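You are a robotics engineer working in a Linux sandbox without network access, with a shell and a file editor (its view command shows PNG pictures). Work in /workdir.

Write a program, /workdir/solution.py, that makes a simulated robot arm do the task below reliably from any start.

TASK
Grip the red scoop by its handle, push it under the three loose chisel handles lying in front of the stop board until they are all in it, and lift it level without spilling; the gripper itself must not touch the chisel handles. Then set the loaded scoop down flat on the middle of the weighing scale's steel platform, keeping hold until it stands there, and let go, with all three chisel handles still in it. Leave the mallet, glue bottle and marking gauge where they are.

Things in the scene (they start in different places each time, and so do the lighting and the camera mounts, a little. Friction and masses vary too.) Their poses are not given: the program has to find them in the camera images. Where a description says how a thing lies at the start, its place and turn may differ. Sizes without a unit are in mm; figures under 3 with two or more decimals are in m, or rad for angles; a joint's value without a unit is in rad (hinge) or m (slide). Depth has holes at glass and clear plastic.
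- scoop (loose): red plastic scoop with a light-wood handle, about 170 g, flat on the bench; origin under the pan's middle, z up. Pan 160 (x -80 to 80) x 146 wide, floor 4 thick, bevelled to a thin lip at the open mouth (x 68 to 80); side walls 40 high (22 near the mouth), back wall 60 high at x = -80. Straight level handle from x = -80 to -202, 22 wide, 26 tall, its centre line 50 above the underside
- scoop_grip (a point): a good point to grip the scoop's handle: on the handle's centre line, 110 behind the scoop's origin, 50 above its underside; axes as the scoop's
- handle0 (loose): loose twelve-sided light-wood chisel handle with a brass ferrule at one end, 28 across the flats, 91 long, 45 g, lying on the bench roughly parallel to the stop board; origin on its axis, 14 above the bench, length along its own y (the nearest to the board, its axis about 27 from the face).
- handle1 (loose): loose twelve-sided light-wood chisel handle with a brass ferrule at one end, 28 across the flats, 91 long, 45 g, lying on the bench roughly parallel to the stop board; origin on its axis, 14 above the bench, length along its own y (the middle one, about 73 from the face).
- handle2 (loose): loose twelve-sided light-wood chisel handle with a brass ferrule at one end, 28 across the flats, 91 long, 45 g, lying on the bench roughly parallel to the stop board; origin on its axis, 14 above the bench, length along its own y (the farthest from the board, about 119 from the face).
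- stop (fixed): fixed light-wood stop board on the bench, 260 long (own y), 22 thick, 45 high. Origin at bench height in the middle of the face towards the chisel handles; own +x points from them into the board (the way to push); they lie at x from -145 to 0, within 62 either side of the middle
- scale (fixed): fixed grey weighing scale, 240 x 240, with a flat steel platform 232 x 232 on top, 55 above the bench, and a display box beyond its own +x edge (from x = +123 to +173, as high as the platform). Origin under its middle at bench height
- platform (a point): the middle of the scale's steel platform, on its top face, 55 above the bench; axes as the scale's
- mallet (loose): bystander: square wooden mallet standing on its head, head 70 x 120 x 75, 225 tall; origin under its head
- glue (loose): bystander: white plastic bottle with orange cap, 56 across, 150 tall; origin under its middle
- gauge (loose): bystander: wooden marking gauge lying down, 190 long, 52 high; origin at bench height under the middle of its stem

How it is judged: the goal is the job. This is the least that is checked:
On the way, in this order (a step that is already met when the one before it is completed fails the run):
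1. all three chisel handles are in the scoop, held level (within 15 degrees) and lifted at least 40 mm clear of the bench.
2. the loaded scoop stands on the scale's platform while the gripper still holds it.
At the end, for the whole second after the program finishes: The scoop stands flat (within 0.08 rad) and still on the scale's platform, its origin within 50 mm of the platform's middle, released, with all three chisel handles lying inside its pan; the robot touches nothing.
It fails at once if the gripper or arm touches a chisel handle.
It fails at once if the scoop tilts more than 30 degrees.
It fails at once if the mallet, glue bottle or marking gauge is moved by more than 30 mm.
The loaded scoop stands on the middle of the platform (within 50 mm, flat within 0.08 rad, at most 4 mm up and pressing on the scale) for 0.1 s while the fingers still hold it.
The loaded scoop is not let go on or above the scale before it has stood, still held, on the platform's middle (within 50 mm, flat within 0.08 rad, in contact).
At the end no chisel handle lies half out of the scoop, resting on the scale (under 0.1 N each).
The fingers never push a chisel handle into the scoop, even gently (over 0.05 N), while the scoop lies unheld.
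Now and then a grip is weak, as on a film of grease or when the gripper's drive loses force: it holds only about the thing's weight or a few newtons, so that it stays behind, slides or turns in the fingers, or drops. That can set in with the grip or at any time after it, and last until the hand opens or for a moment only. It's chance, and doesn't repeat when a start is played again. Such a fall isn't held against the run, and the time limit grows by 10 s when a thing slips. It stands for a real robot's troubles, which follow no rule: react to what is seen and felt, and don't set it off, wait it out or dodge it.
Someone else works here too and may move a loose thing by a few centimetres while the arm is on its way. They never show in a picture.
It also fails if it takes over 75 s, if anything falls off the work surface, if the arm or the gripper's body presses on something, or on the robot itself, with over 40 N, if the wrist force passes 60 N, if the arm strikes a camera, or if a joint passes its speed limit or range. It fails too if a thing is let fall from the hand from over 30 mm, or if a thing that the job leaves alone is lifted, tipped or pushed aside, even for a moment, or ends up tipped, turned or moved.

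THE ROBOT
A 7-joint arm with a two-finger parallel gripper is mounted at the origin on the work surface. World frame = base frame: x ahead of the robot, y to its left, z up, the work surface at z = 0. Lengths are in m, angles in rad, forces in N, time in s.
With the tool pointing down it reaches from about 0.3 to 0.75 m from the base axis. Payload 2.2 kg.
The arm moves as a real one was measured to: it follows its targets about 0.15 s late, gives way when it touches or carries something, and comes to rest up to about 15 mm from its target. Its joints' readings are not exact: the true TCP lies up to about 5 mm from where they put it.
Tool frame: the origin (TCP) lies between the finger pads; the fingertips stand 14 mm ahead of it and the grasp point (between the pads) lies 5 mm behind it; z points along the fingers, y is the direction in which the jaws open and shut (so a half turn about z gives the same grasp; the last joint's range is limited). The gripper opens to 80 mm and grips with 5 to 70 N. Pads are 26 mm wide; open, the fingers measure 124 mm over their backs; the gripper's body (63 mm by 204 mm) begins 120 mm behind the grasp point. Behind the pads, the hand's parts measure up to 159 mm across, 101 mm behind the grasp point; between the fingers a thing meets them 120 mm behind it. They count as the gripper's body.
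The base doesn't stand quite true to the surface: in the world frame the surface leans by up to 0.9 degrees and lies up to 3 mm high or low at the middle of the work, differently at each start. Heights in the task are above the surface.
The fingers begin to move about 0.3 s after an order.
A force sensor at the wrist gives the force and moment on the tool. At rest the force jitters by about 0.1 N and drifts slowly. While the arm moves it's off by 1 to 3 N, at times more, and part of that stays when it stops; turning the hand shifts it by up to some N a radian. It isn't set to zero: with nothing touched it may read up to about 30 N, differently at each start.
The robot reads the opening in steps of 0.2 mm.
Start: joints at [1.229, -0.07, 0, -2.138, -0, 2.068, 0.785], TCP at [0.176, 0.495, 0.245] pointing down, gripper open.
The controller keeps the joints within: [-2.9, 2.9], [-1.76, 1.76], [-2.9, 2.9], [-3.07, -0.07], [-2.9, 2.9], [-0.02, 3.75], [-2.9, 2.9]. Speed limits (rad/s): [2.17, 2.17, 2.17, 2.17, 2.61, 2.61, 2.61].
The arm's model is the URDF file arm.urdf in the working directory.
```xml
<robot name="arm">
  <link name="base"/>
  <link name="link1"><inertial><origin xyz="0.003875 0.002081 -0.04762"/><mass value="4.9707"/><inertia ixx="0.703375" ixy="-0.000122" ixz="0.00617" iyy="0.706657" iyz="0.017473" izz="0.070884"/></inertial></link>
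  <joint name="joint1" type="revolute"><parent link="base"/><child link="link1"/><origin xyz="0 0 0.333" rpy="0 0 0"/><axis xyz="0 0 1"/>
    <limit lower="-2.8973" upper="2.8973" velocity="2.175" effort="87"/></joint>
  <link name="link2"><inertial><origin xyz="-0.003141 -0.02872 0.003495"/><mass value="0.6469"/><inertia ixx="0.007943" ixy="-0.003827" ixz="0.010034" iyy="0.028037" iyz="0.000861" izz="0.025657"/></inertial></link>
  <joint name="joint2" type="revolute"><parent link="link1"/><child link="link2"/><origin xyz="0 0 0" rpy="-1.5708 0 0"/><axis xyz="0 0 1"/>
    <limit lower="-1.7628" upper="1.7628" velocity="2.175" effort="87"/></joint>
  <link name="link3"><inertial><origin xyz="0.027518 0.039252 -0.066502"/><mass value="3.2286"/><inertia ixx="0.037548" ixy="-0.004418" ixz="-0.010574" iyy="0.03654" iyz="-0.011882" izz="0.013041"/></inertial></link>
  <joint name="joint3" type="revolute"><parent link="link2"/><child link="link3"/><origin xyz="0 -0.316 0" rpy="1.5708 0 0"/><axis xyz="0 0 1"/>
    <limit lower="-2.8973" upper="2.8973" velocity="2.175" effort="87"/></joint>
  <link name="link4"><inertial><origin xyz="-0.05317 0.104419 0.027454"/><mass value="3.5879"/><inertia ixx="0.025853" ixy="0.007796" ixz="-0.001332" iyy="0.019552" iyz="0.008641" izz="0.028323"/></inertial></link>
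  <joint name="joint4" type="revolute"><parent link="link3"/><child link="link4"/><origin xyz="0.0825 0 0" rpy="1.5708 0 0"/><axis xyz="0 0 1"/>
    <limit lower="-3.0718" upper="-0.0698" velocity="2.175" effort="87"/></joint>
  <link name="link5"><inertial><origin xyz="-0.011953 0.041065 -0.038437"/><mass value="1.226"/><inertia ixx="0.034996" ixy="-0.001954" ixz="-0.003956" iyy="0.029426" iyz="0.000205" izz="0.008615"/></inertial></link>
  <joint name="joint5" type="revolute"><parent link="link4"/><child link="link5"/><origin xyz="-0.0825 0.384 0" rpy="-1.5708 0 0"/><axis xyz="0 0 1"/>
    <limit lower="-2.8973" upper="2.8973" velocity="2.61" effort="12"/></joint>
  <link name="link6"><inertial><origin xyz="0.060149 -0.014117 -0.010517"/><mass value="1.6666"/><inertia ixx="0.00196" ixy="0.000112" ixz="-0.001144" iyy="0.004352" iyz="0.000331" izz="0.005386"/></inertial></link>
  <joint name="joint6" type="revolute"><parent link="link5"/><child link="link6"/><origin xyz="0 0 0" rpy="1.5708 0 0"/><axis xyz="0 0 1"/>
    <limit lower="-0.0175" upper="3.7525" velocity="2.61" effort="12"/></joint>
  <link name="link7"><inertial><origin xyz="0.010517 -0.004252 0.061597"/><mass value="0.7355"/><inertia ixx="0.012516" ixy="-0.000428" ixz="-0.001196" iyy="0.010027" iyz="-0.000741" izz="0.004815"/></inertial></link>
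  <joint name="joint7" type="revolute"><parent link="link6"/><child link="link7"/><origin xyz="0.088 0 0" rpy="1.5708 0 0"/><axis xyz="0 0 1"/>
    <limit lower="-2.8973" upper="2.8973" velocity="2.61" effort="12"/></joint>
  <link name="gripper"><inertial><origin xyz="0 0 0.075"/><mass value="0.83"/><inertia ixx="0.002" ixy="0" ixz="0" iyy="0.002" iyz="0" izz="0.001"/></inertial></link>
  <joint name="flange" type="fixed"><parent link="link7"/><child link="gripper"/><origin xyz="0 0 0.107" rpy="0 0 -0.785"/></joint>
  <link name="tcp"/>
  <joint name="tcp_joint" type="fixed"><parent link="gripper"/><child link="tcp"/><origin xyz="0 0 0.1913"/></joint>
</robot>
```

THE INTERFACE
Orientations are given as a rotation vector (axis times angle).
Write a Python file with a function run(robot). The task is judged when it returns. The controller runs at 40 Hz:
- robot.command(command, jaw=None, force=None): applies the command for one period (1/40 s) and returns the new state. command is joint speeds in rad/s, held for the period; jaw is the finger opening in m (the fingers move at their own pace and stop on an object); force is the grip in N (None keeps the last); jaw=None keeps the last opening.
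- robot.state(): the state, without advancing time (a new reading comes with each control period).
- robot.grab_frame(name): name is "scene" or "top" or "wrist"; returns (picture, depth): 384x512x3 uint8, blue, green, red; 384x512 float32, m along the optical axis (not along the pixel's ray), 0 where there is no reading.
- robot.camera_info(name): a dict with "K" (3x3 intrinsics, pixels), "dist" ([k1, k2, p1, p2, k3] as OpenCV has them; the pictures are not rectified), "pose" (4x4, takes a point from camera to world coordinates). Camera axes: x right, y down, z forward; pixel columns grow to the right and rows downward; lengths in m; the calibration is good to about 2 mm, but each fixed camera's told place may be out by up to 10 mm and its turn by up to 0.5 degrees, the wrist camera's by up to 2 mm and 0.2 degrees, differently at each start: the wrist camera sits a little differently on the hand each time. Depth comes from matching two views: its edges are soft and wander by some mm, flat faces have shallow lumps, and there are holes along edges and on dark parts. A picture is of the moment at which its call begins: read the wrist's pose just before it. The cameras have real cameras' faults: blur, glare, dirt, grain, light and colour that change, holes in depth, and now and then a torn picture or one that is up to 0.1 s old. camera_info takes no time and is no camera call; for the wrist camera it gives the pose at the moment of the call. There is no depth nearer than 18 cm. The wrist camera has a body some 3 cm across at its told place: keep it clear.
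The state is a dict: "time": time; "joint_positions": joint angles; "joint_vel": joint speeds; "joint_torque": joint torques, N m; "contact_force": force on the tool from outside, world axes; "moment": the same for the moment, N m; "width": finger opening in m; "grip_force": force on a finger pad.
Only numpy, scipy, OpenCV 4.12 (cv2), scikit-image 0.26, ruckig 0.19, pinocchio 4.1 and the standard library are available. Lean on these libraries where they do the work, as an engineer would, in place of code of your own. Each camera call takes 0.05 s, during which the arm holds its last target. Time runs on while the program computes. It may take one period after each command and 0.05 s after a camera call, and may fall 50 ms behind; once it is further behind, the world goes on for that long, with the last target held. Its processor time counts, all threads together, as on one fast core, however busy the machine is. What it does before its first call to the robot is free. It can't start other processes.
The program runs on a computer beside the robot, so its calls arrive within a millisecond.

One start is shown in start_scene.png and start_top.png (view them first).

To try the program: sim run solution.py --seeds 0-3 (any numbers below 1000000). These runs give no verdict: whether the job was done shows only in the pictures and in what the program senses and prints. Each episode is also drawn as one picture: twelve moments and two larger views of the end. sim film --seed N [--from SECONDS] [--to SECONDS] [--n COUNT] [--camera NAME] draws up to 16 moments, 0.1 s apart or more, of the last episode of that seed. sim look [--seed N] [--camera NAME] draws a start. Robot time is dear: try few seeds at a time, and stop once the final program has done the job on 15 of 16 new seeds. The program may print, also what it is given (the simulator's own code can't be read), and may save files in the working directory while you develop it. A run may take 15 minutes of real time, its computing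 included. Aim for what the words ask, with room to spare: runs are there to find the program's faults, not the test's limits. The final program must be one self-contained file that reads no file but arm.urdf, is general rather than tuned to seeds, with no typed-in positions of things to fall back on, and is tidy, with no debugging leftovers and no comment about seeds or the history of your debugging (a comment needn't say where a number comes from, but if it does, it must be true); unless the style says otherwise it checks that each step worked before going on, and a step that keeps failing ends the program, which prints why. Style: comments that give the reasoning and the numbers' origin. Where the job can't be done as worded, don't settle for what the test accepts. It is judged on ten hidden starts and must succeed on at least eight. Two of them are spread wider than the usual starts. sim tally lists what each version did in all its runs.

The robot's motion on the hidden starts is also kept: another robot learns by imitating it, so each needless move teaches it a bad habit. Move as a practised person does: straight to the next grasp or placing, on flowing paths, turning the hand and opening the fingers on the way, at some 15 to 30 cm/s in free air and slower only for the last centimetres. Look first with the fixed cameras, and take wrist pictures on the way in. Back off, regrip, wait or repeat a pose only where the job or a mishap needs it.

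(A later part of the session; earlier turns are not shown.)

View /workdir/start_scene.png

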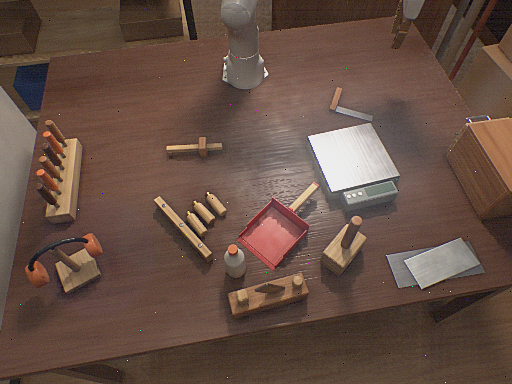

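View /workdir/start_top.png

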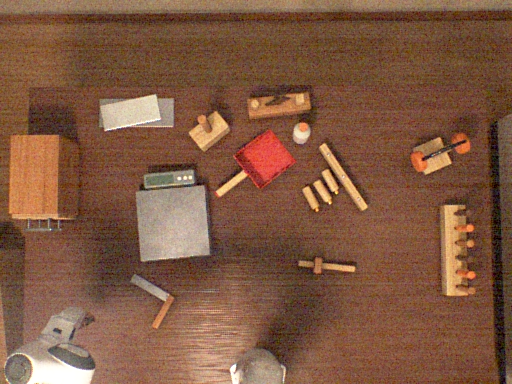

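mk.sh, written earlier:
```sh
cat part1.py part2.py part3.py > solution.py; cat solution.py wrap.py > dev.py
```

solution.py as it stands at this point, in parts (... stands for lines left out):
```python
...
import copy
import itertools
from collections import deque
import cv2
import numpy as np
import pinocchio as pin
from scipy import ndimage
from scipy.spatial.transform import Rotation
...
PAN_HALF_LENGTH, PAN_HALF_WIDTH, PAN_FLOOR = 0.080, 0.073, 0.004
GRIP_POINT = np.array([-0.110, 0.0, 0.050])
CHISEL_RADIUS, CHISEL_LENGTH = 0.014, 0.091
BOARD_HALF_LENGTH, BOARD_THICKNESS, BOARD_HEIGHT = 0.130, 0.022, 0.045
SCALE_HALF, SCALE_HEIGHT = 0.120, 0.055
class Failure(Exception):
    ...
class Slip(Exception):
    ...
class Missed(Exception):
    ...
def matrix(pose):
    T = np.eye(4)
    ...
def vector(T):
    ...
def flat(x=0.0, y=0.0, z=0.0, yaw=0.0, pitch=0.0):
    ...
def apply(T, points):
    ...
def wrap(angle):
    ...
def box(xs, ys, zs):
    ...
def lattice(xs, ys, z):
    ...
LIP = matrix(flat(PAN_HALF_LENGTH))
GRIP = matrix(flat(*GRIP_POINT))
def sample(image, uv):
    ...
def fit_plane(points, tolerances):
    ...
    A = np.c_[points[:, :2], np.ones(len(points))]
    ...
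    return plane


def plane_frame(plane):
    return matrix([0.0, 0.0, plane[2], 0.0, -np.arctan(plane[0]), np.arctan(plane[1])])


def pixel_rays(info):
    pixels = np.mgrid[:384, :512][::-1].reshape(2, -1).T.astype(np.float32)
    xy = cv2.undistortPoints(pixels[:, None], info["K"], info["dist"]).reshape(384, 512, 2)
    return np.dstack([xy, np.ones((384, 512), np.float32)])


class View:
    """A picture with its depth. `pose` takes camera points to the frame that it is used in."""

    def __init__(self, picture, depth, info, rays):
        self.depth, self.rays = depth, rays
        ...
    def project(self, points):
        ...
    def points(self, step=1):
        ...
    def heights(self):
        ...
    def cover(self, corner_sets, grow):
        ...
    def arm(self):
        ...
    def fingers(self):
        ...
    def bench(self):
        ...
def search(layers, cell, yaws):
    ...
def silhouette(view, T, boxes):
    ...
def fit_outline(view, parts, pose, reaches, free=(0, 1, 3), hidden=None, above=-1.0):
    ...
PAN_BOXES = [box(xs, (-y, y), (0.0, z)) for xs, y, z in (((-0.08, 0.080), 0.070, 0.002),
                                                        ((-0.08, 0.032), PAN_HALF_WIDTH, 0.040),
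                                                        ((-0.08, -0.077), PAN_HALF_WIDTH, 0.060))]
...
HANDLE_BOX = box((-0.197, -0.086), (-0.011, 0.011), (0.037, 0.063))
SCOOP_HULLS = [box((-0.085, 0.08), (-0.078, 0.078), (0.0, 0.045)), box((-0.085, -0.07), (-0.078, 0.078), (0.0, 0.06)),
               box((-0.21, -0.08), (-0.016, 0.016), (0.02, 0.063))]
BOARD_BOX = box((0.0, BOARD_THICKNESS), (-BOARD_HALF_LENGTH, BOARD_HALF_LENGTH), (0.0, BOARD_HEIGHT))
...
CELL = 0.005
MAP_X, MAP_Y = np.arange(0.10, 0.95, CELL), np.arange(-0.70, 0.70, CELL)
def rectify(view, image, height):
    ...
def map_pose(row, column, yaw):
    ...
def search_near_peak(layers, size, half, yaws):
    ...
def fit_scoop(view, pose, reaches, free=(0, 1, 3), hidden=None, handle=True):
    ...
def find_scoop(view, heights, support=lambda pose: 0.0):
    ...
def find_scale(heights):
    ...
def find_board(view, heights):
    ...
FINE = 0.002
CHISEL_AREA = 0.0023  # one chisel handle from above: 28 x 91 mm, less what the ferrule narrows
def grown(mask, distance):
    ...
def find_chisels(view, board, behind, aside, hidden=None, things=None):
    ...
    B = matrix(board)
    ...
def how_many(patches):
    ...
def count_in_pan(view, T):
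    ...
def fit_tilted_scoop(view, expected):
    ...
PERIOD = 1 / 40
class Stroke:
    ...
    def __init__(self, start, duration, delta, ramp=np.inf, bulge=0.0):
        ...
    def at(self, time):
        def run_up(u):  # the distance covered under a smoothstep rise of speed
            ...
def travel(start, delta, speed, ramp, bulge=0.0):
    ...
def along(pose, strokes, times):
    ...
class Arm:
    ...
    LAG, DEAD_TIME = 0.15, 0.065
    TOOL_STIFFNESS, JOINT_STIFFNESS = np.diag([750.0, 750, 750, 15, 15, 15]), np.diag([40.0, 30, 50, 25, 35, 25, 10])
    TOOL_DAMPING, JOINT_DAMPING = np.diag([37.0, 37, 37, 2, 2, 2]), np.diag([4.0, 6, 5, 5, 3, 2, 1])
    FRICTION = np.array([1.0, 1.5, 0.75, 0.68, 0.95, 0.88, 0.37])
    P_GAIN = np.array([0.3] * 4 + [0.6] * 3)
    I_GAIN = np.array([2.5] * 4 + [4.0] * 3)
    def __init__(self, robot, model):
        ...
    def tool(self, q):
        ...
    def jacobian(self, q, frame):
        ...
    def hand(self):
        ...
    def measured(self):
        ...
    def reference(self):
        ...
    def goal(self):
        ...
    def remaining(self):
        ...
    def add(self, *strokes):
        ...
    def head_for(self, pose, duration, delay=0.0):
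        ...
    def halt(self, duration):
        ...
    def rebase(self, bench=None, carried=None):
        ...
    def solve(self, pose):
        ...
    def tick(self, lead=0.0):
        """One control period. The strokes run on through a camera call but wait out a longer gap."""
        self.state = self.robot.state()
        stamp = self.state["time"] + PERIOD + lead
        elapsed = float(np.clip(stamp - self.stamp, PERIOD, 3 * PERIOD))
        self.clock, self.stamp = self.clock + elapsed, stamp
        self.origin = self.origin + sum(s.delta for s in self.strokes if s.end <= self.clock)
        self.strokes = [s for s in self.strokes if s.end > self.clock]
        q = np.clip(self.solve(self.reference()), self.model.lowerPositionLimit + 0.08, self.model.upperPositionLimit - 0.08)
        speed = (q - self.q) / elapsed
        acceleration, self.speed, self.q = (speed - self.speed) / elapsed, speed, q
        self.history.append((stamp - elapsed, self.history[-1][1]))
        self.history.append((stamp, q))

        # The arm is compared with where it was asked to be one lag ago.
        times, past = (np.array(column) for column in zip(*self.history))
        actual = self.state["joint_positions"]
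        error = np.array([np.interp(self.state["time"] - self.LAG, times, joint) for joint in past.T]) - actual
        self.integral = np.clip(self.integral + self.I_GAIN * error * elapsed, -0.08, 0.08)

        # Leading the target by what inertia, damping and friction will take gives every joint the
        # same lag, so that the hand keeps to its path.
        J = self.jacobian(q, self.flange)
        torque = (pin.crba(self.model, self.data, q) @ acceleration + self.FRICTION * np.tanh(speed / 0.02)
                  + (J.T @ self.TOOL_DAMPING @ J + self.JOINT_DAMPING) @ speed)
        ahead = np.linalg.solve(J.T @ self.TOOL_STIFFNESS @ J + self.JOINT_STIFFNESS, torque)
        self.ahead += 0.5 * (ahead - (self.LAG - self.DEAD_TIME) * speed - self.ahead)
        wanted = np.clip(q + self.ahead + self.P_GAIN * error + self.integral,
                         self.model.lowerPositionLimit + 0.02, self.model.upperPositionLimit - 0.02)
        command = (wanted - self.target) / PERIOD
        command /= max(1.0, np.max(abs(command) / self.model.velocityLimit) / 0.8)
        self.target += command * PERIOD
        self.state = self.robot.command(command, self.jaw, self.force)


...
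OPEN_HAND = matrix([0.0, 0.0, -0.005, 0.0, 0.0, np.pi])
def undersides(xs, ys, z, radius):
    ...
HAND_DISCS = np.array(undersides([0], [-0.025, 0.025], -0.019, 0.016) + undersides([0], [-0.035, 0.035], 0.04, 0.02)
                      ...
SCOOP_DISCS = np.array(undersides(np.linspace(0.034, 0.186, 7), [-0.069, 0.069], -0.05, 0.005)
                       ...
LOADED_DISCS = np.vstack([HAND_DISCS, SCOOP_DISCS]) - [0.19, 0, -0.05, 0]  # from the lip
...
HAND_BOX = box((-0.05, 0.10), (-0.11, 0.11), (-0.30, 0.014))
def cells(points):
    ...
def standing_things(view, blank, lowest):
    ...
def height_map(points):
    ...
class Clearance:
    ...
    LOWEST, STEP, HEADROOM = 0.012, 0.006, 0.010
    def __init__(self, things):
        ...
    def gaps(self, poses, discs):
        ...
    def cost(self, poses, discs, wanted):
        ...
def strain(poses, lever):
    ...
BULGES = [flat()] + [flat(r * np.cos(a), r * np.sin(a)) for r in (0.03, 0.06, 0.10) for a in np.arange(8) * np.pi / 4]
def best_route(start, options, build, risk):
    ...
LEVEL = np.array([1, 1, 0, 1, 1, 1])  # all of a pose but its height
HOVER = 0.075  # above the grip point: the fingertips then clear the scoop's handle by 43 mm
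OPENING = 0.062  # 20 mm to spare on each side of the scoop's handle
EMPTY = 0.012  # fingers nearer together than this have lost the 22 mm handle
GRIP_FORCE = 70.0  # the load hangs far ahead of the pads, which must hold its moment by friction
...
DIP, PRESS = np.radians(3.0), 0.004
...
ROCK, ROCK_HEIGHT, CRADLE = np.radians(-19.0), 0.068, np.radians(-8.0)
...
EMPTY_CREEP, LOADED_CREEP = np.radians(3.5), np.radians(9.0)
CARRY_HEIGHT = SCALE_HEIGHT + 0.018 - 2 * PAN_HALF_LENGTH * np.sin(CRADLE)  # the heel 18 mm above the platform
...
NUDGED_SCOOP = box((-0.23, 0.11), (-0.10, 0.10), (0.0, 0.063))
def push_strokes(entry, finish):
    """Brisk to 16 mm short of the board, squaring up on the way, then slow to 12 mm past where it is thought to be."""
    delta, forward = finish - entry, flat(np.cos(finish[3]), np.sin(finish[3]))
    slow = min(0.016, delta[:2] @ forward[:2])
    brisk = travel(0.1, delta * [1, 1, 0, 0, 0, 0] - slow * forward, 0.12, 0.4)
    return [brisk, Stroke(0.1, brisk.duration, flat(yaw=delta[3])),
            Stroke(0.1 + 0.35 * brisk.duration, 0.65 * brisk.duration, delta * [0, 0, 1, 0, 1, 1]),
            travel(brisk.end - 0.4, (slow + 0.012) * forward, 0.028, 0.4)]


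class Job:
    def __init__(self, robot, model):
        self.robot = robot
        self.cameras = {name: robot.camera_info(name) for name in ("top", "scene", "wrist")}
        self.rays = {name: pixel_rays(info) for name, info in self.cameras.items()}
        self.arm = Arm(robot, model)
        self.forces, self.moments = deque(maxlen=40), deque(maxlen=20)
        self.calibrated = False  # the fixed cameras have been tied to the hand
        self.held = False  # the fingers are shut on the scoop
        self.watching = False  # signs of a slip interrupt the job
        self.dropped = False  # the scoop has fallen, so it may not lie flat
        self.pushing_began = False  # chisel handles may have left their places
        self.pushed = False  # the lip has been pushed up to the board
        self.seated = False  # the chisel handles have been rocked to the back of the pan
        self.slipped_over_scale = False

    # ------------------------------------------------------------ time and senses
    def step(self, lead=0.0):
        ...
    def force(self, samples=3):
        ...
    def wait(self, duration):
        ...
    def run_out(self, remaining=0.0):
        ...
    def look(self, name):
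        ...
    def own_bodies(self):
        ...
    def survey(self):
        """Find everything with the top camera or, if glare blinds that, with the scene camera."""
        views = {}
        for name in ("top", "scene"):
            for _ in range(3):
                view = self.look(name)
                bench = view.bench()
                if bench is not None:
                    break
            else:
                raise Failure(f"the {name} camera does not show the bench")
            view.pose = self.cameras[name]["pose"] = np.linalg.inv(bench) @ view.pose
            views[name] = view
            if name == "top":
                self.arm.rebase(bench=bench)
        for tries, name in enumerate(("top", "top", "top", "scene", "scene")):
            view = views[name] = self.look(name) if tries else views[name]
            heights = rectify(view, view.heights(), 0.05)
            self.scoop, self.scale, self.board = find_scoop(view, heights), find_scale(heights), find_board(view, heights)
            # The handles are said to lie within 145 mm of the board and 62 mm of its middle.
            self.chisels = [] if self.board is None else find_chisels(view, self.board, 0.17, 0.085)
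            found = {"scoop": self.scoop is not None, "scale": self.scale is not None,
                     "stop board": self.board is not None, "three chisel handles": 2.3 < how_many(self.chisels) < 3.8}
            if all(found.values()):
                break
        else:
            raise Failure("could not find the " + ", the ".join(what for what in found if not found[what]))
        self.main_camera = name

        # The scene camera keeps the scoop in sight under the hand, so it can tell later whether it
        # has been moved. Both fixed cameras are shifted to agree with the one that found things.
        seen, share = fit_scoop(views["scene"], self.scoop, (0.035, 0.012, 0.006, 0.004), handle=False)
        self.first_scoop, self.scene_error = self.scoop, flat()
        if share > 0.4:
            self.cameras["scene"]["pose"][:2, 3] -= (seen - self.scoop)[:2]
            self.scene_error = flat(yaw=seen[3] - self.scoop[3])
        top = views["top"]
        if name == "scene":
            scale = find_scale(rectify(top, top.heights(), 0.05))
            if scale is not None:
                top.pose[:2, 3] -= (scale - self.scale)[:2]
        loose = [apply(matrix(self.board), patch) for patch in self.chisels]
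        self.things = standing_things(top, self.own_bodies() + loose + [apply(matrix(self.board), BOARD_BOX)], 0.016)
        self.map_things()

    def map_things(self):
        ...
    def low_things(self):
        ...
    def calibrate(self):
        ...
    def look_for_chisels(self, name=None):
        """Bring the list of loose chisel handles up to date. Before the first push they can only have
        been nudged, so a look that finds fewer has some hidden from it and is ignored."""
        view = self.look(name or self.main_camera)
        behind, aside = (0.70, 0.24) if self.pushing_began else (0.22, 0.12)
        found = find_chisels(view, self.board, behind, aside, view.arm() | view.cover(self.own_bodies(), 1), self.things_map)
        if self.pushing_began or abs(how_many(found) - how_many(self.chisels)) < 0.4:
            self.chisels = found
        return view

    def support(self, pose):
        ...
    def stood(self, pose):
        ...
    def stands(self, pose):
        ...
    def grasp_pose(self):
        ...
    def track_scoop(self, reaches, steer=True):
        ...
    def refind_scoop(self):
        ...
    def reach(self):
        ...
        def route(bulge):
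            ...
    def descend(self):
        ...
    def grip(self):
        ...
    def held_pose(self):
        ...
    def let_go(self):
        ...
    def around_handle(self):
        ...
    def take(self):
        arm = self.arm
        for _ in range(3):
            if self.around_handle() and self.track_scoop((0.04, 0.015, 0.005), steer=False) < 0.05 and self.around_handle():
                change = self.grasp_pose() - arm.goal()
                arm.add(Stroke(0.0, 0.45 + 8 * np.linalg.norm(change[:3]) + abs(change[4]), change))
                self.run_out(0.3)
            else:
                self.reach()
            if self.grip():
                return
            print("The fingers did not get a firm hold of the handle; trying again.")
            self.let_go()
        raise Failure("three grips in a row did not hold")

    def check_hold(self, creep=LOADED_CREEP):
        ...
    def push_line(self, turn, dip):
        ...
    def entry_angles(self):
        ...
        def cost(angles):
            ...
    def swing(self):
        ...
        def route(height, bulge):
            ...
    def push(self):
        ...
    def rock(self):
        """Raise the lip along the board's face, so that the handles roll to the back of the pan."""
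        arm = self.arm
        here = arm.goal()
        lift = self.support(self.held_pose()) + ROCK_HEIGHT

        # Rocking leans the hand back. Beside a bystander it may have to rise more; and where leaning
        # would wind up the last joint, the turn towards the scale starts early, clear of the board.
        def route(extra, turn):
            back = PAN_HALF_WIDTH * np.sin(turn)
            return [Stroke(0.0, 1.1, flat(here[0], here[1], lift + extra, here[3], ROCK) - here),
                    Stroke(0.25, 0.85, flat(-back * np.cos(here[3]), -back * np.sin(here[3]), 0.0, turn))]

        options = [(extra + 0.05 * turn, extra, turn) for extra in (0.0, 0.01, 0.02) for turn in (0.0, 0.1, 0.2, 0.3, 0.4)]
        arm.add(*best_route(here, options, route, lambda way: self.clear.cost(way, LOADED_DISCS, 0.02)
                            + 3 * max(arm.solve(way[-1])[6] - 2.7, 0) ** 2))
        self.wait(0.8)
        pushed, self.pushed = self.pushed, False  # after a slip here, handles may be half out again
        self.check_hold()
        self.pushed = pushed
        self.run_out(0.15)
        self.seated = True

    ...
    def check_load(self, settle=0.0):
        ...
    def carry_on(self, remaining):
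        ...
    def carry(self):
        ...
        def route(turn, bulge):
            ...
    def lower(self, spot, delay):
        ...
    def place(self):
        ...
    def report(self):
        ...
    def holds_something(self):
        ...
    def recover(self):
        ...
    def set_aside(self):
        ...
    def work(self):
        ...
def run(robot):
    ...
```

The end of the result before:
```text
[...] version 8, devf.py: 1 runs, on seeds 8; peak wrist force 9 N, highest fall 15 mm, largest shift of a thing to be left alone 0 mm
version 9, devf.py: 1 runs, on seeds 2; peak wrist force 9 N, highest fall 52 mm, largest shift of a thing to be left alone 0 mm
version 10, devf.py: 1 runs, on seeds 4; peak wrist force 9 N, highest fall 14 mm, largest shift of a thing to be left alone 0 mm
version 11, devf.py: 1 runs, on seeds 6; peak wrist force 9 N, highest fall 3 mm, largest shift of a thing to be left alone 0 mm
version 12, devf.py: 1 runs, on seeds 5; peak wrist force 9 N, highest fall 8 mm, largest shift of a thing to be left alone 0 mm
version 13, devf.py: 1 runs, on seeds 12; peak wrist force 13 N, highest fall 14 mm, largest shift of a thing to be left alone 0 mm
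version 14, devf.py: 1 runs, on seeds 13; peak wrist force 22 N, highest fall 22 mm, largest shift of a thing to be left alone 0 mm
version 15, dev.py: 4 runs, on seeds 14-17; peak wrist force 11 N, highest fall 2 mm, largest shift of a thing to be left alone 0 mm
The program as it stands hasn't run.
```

```bash
cd /workdir && cat wrap.py | head -70; ls data | head; cat > tt.py <<'E'
import time, numpy as np, cv2
cv2.setNumThreads(1)
import solution as S
info={"K":np.array([[400,0,256],[0,400,192],[0,0,1.]]),"dist":np.array([-0.08,0.02,0.001,0.001,0])}
t=time.process_time(); a=S.pixel_rays(info); print(time.process_time()-t)
def pr(info):
    coarse = np.mgrid[-8:392:8, -8:520:8][::-1].reshape(2, -1).T.astype(np.float32) + 3.5
    xy = cv2.undistortPoints(coarse[:, None], info["K"], info["dist"]).reshape(50, 66, 2)
    return np.dstack([cv2.resize(xy, None, fx=8, fy=8)[8:-8, 8:-8], np.ones((384, 512), np.float32)])
t=time.process_time(); b=pr(info); print(time.process_time()-t, abs(a-b).max()*400)
E
python3 tt.py
```

View /workdir/pics/film_33_17.png

```text


# ---- dev wrapper
_run = run
def run(robot):
    import pickle, os, traceback, hashlib
    np.set_printoptions(precision=4, suppress=True, linewidth=200)
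    SP=lambda st: dict(st,grip_force=70.) if globals().get('GREASE') and 't' in _S and not _S.get('over') and st['grip_force']>1 else st
    class R:
        def __init__(s): s.log=[]; s.frames=[]
        def state(s): return SP(robot.state())
        def camera_info(s,n): return robot.camera_info(n)
        def command(s,c,jaw=None,force=None):
            if 'HOOK' in globals(): jaw,force=HOOK(robot,ARMS[-1],jaw,force)
            st=robot.command(c,jaw,force); a=ARMS[-1]
            s.log.append((st,np.array(c),a.q,a.bench,a.carried,jaw)); return SP(st)
        def grab_frame(s,n):
            i=robot.camera_info(n); st=robot.state(); f=robot.grab_frame(n); s.frames.append((n,i,st,f)); return f
    ARMS=[]
    init=Arm.__init__
    def init2(self,*a): init(self,*a); ARMS.append(self)
    Arm.__init__=init2
    r=R()
    def trace(cls,name,show):
        f=getattr(cls,name)
        def g(self,*a,**k):
            t=robot.state()['time']; out=f(self,*a,**k); msg=show(self,out)
            if msg is not None: print('%.2f-%.2f'%(t,robot.state()['time']),name,msg)
            return out
        setattr(cls,name,g)
    P=lambda p:np.r_[p[:3]*1e3,np.degrees(p[3:])].round(1)
    global fit_tilted_scoop
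    fh=fit_tilted_scoop; LAST=[None]
    def fit_tilted_scoop(*v): LAST[0]=fh(*v); return LAST[0]
    trace(Job,'survey',lambda j,o:(j.main_camera,P(j.scoop)[[0,1,3]],P(j.board)[[0,1,3]],P(j.scale)[:2],round(how_many(j.chisels),2)))
    trace(Job,'track_scoop',lambda j,o:round(float(o)*1e3,1))
    trace(Job,'calibrate',lambda j,o:P(j.board)[[0,1,3]])
    trace(Job,'entry_angles',lambda j,o:np.degrees(o))
    trace(Job,'look_for_chisels',lambda j,o:(len(j.chisels),round(how_many(j.chisels),2)))
    trace(Job,'check_hold',lambda j,o:(o if o is None else round(float(o),2),None if LAST[0] is None else P(LAST[0])))
    trace(Job,'push',lambda j,o:P(vector(np.linalg.inv(matrix(j.board))@matrix(j.arm.measured()))))
    trace(Job,'lower',lambda j,o:P(j.held_pose()))
    trace(Job,'refind_scoop',lambda j,o:P(j.scoop))
    trace(Job,'take',lambda j,o:P(j.scoop))
    trace(Job,'recover',lambda j,o:j.held)
    bro=best_route
    def br(start,options,build,risk):
        s=bro(start,options,build,risk); way=along(start,s,np.linspace(.1,max(x.end for x in s),28)); c=risk(way)
        b=max(np.linalg.norm(x.bulge) for x in s)
        if c>.003 or b>0: print('   route risk %.3f bulge %.2f top %.3f'%(c,b,way[:,2].max()))
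        return s
    globals()['best_route']=br
    try: _run(r)
    except Exception: print(traceback.format_exc())
    finally:
        Arm.__init__=init
        os.makedirs('logs',exist_ok=True)
        name='logs/%s.pkl'%(hashlib.md5(robot.camera_info('top')['pose'].tobytes()).hexdigest()[:4]+globals().get('TAG',''))
        print('q7 max %.2f'%max(l[0]['joint_positions'][6] for l in r.log)); pickle.dump((r.log,r.frames),open(name,'wb')); print('log',name)
s0_84132.pkl
s10_28171.pkl
s11_42104.pkl
s1_15574.pkl
s2_27595.pkl
s3_39001.pkl
s4_50188.pkl
s5_61974.pkl
s6_73555.pkl
s7_88379.pkl
0.05292347500000005
0.01988783500000002 0.007414818
```

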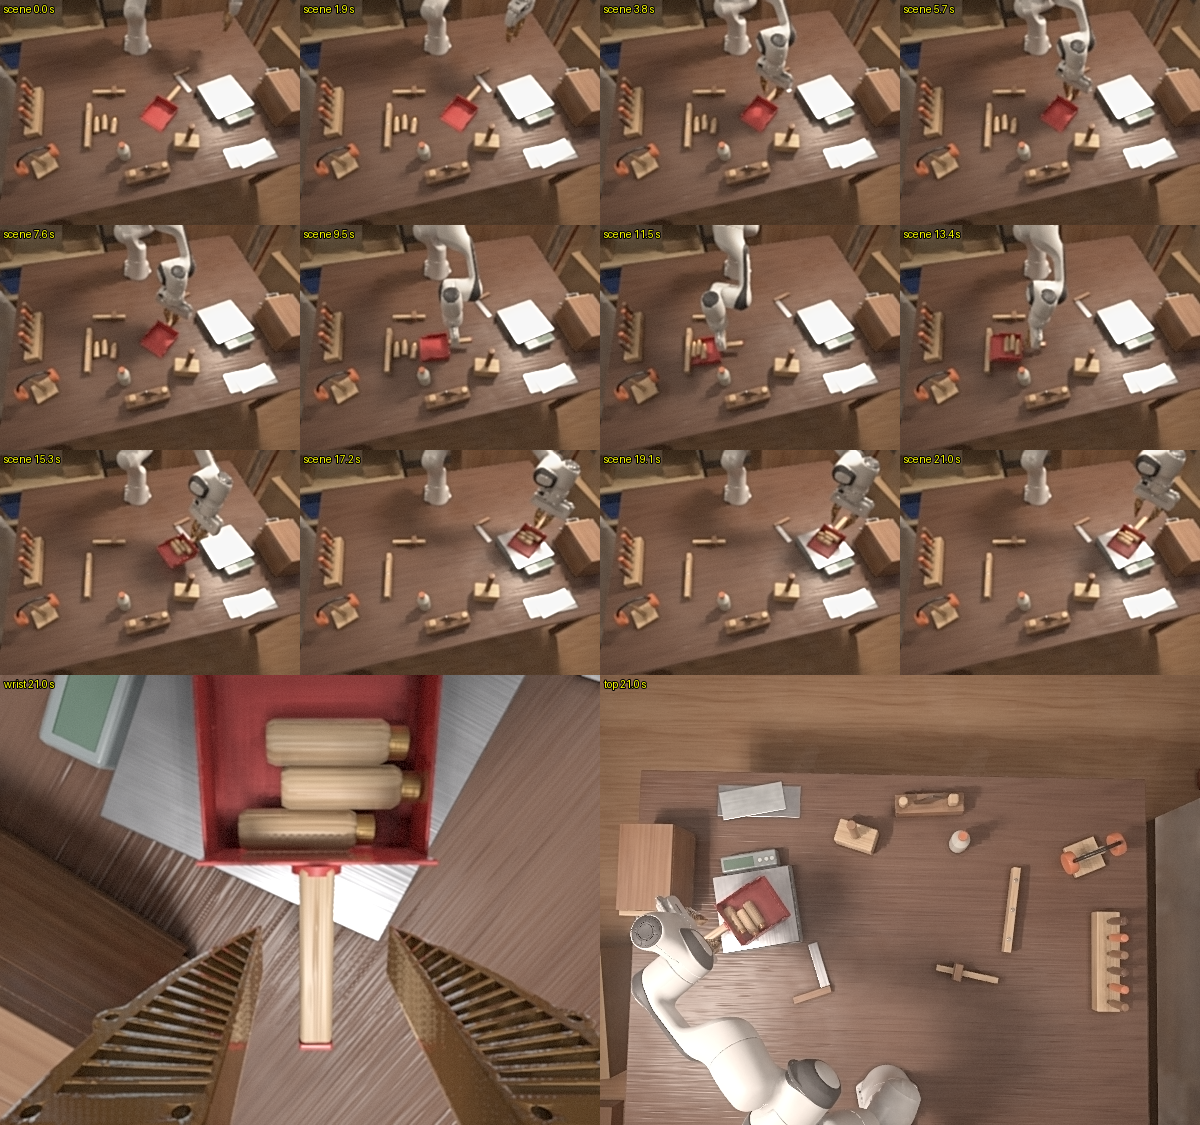

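```bash
cd /workdir && python3 - <<'E'
import re
def sub(f,a,b):
    s=open(f).read(); assert s.count(a)==1,(f,a,s.count(a)); open(f,'w').write(s.replace(a,b))
sub('part1.py','''def pixel_rays(info):
    pixels = np.mgrid[:384, :512][::-1].reshape(2, -1).T.astype(np.float32)
    xy = cv2.undistortPoints(pixels[:, None], info["K"], info["dist"]).reshape(384, 512, 2)
    return np.dstack([xy, np.ones((384, 512), np.float32)])
''','''def pixel_rays(info):
    """Each pixel's ray at unit depth. The distortion is smooth, so the middles of 8 x 8 blocks suffice."""
    pixels = np.mgrid[-8:392:8, -8:520:8][::-1].reshape(2, -1).T.astype(np.float32) + 3.5
    xy = cv2.undistortPoints(pixels[:, None], info["K"], info["dist"]).reshape(50, 66, 2)
    return np.dstack([cv2.resize(xy, None, fx=8, fy=8)[8:-8, 8:-8], np.ones((384, 512), np.float32)])
''')
sub('part2.py','''        q = np.clip(self.solve(self.reference()), self.model.lowerPositionLimit + 0.08, self.model.upperPositionLimit - 0.08)
''','''        lower, upper = self.model.lowerPositionLimit, self.model.upperPositionLimit
        q = np.clip(self.solve(self.reference()), lower + 0.08, upper - 0.08)
''')
sub('part2.py','''        wanted = np.clip(q + self.ahead + self.P_GAIN * error + self.integral,
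                         self.model.lowerPositionLimit + 0.02, self.model.upperPositionLimit - 0.02)
''','''        wanted = np.clip(q + self.ahead + self.P_GAIN * error + self.integral, lower + 0.02, upper - 0.02)
''')
sub('part3.py','''            self.scoop, self.scale, self.board = find_scoop(view, heights), find_scale(heights), find_board(view, heights)
''','''            self.scoop, self.board = find_scoop(view, heights), find_board(view, heights)
            self.scale = find_scale(heights)
''')
sub('part3.py','''        found = find_chisels(view, self.board, behind, aside, view.arm() | view.cover(self.own_bodies(), 1), self.things_map)
''','''        hidden = view.arm() | view.cover(self.own_bodies(), 1)
        found = find_chisels(view, self.board, behind, aside, hidden, self.things_map)
''')
sub('part3.py','''            if self.around_handle() and self.track_scoop((0.04, 0.015, 0.005), steer=False) < 0.05 and self.around_handle():
''','''            found = self.around_handle() and self.track_scoop((0.04, 0.015, 0.005), steer=False) < 0.05
            if found and self.around_handle():
''')
sub('part3.py','''        options = [(extra + 0.05 * turn, extra, turn) for extra in (0.0, 0.01, 0.02) for turn in (0.0, 0.1, 0.2, 0.3, 0.4)]
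''','''        options = [(extra + 0.05 * turn, extra, turn)
                   for extra in (0.0, 0.01, 0.02) for turn in (0.0, 0.1, 0.2, 0.3, 0.4)]
''')
sub('part3.py','''    """Brisk to 16 mm short of the board, squaring up on the way, then slow to 12 mm past where it is thought to be."""
''','''    """Brisk to 16 mm short of the board, squaring up on the way, then slow to 12 mm past its estimated face."""
''')
sub('part3.py','''        self.slipped_over_scale = False

''','''        self.slipped_over_scale = False  # the one chance to go on after such a slip is used up

''')
E
sh mk.sh; awk 'length>120{print FILENAME": "FNR": "length}' solution.py; python3 -m pyflakes solution.py 2>&1 | head
python3 - <<'E'
import ast,re
s=open('/workdir/solution.py').read(); t=ast.parse(s)
names=set()
for n in ast.walk(t):
    if isinstance(n,(ast.FunctionDef,ast.ClassDef)): names.add(n.name)
    if isinstance(n,ast.Name) and isinstance(n.ctx,ast.Store): names.add(n.id)
    if isinstance(n,ast.Attribute) and isinstance(n.ctx,ast.Store): names.add(n.attr)
print([n for n in names if len(re.findall(r'\b'+n+r'\b',s))<2])
E
grep -n -i "seed\|debug" solution.py; sim run solution.py --seeds 100-103
```

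```text
[]
seed 100: ran (17.92 s, 0.34 s of it while the program computed)
  peaks (forces smoothed over 0.04 s; joint_speed as a share of its limit): {'wrist_N': 5.42, 'joint_speed': 0.39}
  printed:
    Done: the scoop stands 1 mm from the platform's middle with three chisel handles in it.
seed 101: ran (18.51 s, 0.21 s of it while the program computed)
  peaks (forces smoothed over 0.04 s; joint_speed as a share of its limit): {'wrist_N': 7.61, 'joint_speed': 0.36}
  printed:
    Done: the scoop stands 0 mm from the platform's middle with three chisel handles in it.
seed 102: ran (18.64 s, 0.39 s of it while the program computed)
  peaks (forces smoothed over 0.04 s; joint_speed as a share of its limit): {'wrist_N': 9.09, 'joint_speed': 0.72}; upsets: ['scoop was moved 26 mm at 3.0 s']
  printed:
    Done: the scoop stands 0 mm from the platform's middle with three chisel handles in it.
seed 103: ran (18.54 s, 0.32 s of it while the program computed)
  peaks (forces smoothed over 0.04 s; joint_speed as a share of its limit): {'wrist_N': 8.88, 'joint_speed': 0.72}; upsets: ['scoop was moved 18 mm at 2.7 s']
  printed:
    Done: the scoop stands 1 mm from the platform's middle with three chisel handles in it.
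seed 100 drawn, picture: /workdir/pics/film_37_100.png
seed 101 drawn, picture: /workdir/pics/film_37_101.png
seed 102 drawn, picture: /workdir/pics/film_37_102.png
seed 103 drawn, picture: /workdir/pics/film_37_103.png
4 run
```

View /workdir/pics/film_37_102.png

```bash
cd /workdir && cat > js.py <<'E'
import pickle,sys,glob,os,numpy as np
np.set_printoptions(precision=2,suppress=True,linewidth=200)
lim=np.array([2.17]*4+[2.61]*3)
for f in sorted(glob.glob('logs/*.pkl'),key=os.path.getmtime)[-16:]:
    log,fr=pickle.load(open(f,'rb'))
    t=np.array([l[0]['time'] for l in log]); v=np.array([l[0]['joint_vel'] for l in log])/lim; c=np.array([l[1] for l in log])/lim
    i,j=np.unravel_index(abs(v).argmax(),v.shape)
    print(f,'max %.2f joint %d at %.2f'%(abs(v).max(),j+1,t[i]), 'cmd',abs(c).max().round(2))
E
python3 js.py
```

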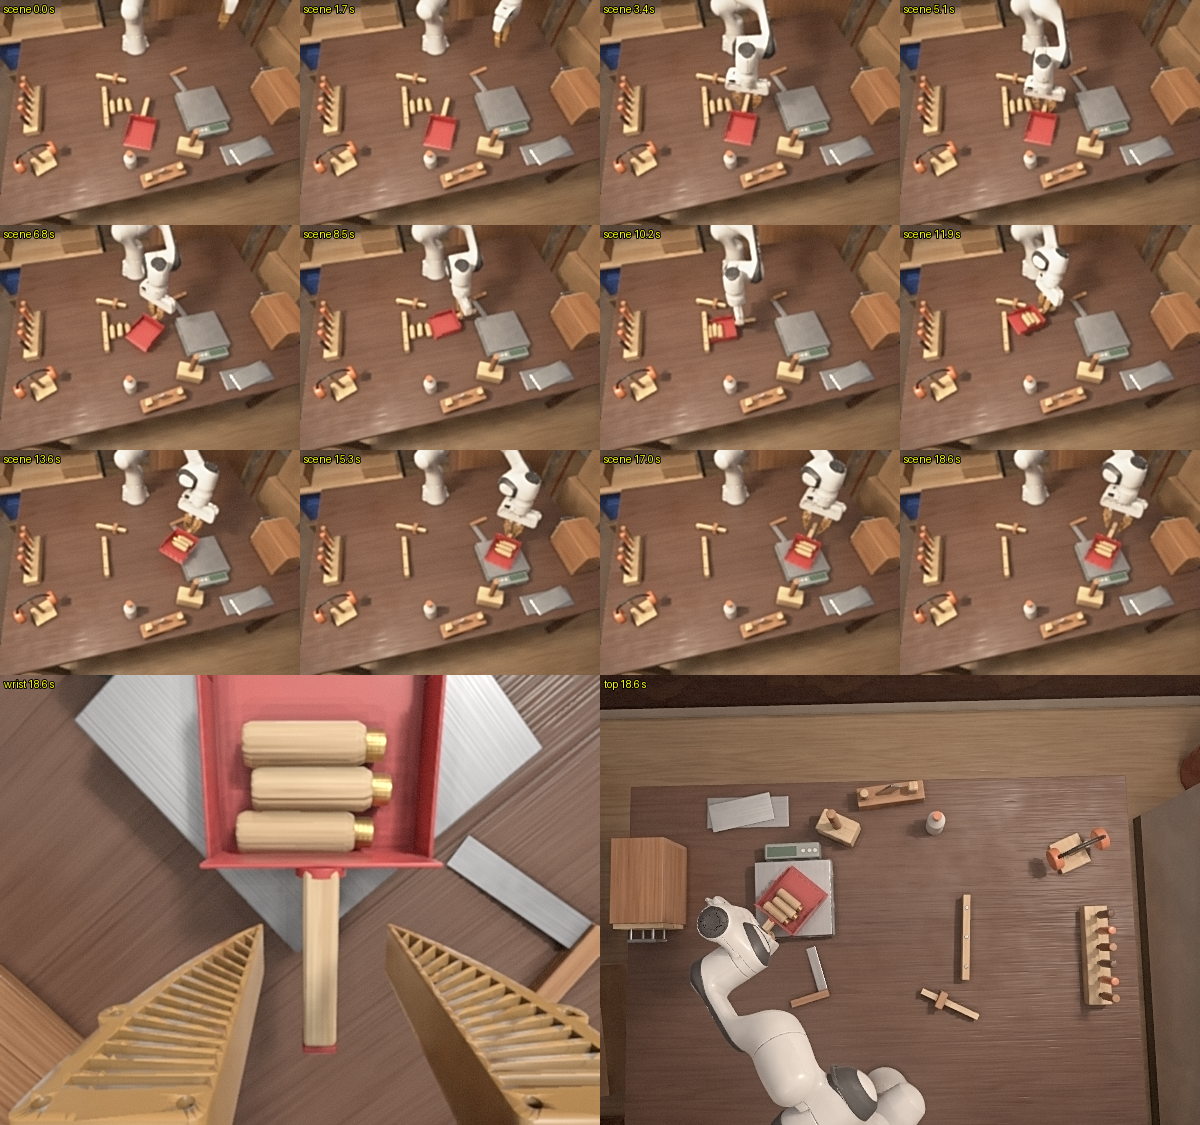

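```text
logs/241d.pkl max 0.57 joint 7 at 10.66 cmd 0.8
logs/7e7c.pkl max 0.44 joint 7 at 6.69 cmd 0.8
logs/a3d8.pkl max 0.43 joint 7 at 9.98 cmd 0.8
logs/ecca.pkl max 0.56 joint 7 at 10.39 cmd 0.75
logs/a5abd1.pkl max 0.39 joint 7 at 5.42 cmd 0.8
logs/241dw1.pkl max 0.57 joint 7 at 10.00 cmd 0.8
logs/b87bd2.pkl max 0.35 joint 7 at 10.02 cmd 0.58
logs/2c93w2.pkl max 0.32 joint 7 at 22.73 cmd 0.61
logs/1b0ew3.pkl max 0.36 joint 7 at 14.84 cmd 0.51
logs/689ew4.pkl max 0.48 joint 4 at 5.74 cmd 0.8
logs/0e40d3.pkl max 0.49 joint 7 at 11.97 cmd 0.52
logs/d08bg1.pkl max 0.37 joint 7 at 6.06 cmd 0.75
logs/0eb9.pkl max 0.39 joint 7 at 11.38 cmd 0.62
logs/82d1.pkl max 0.39 joint 4 at 7.18 cmd 0.73
logs/3881.pkl max 0.47 joint 7 at 10.91 cmd 0.63
logs/f6e4.pkl max 0.38 joint 7 at 12.33 cmd 0.5
```

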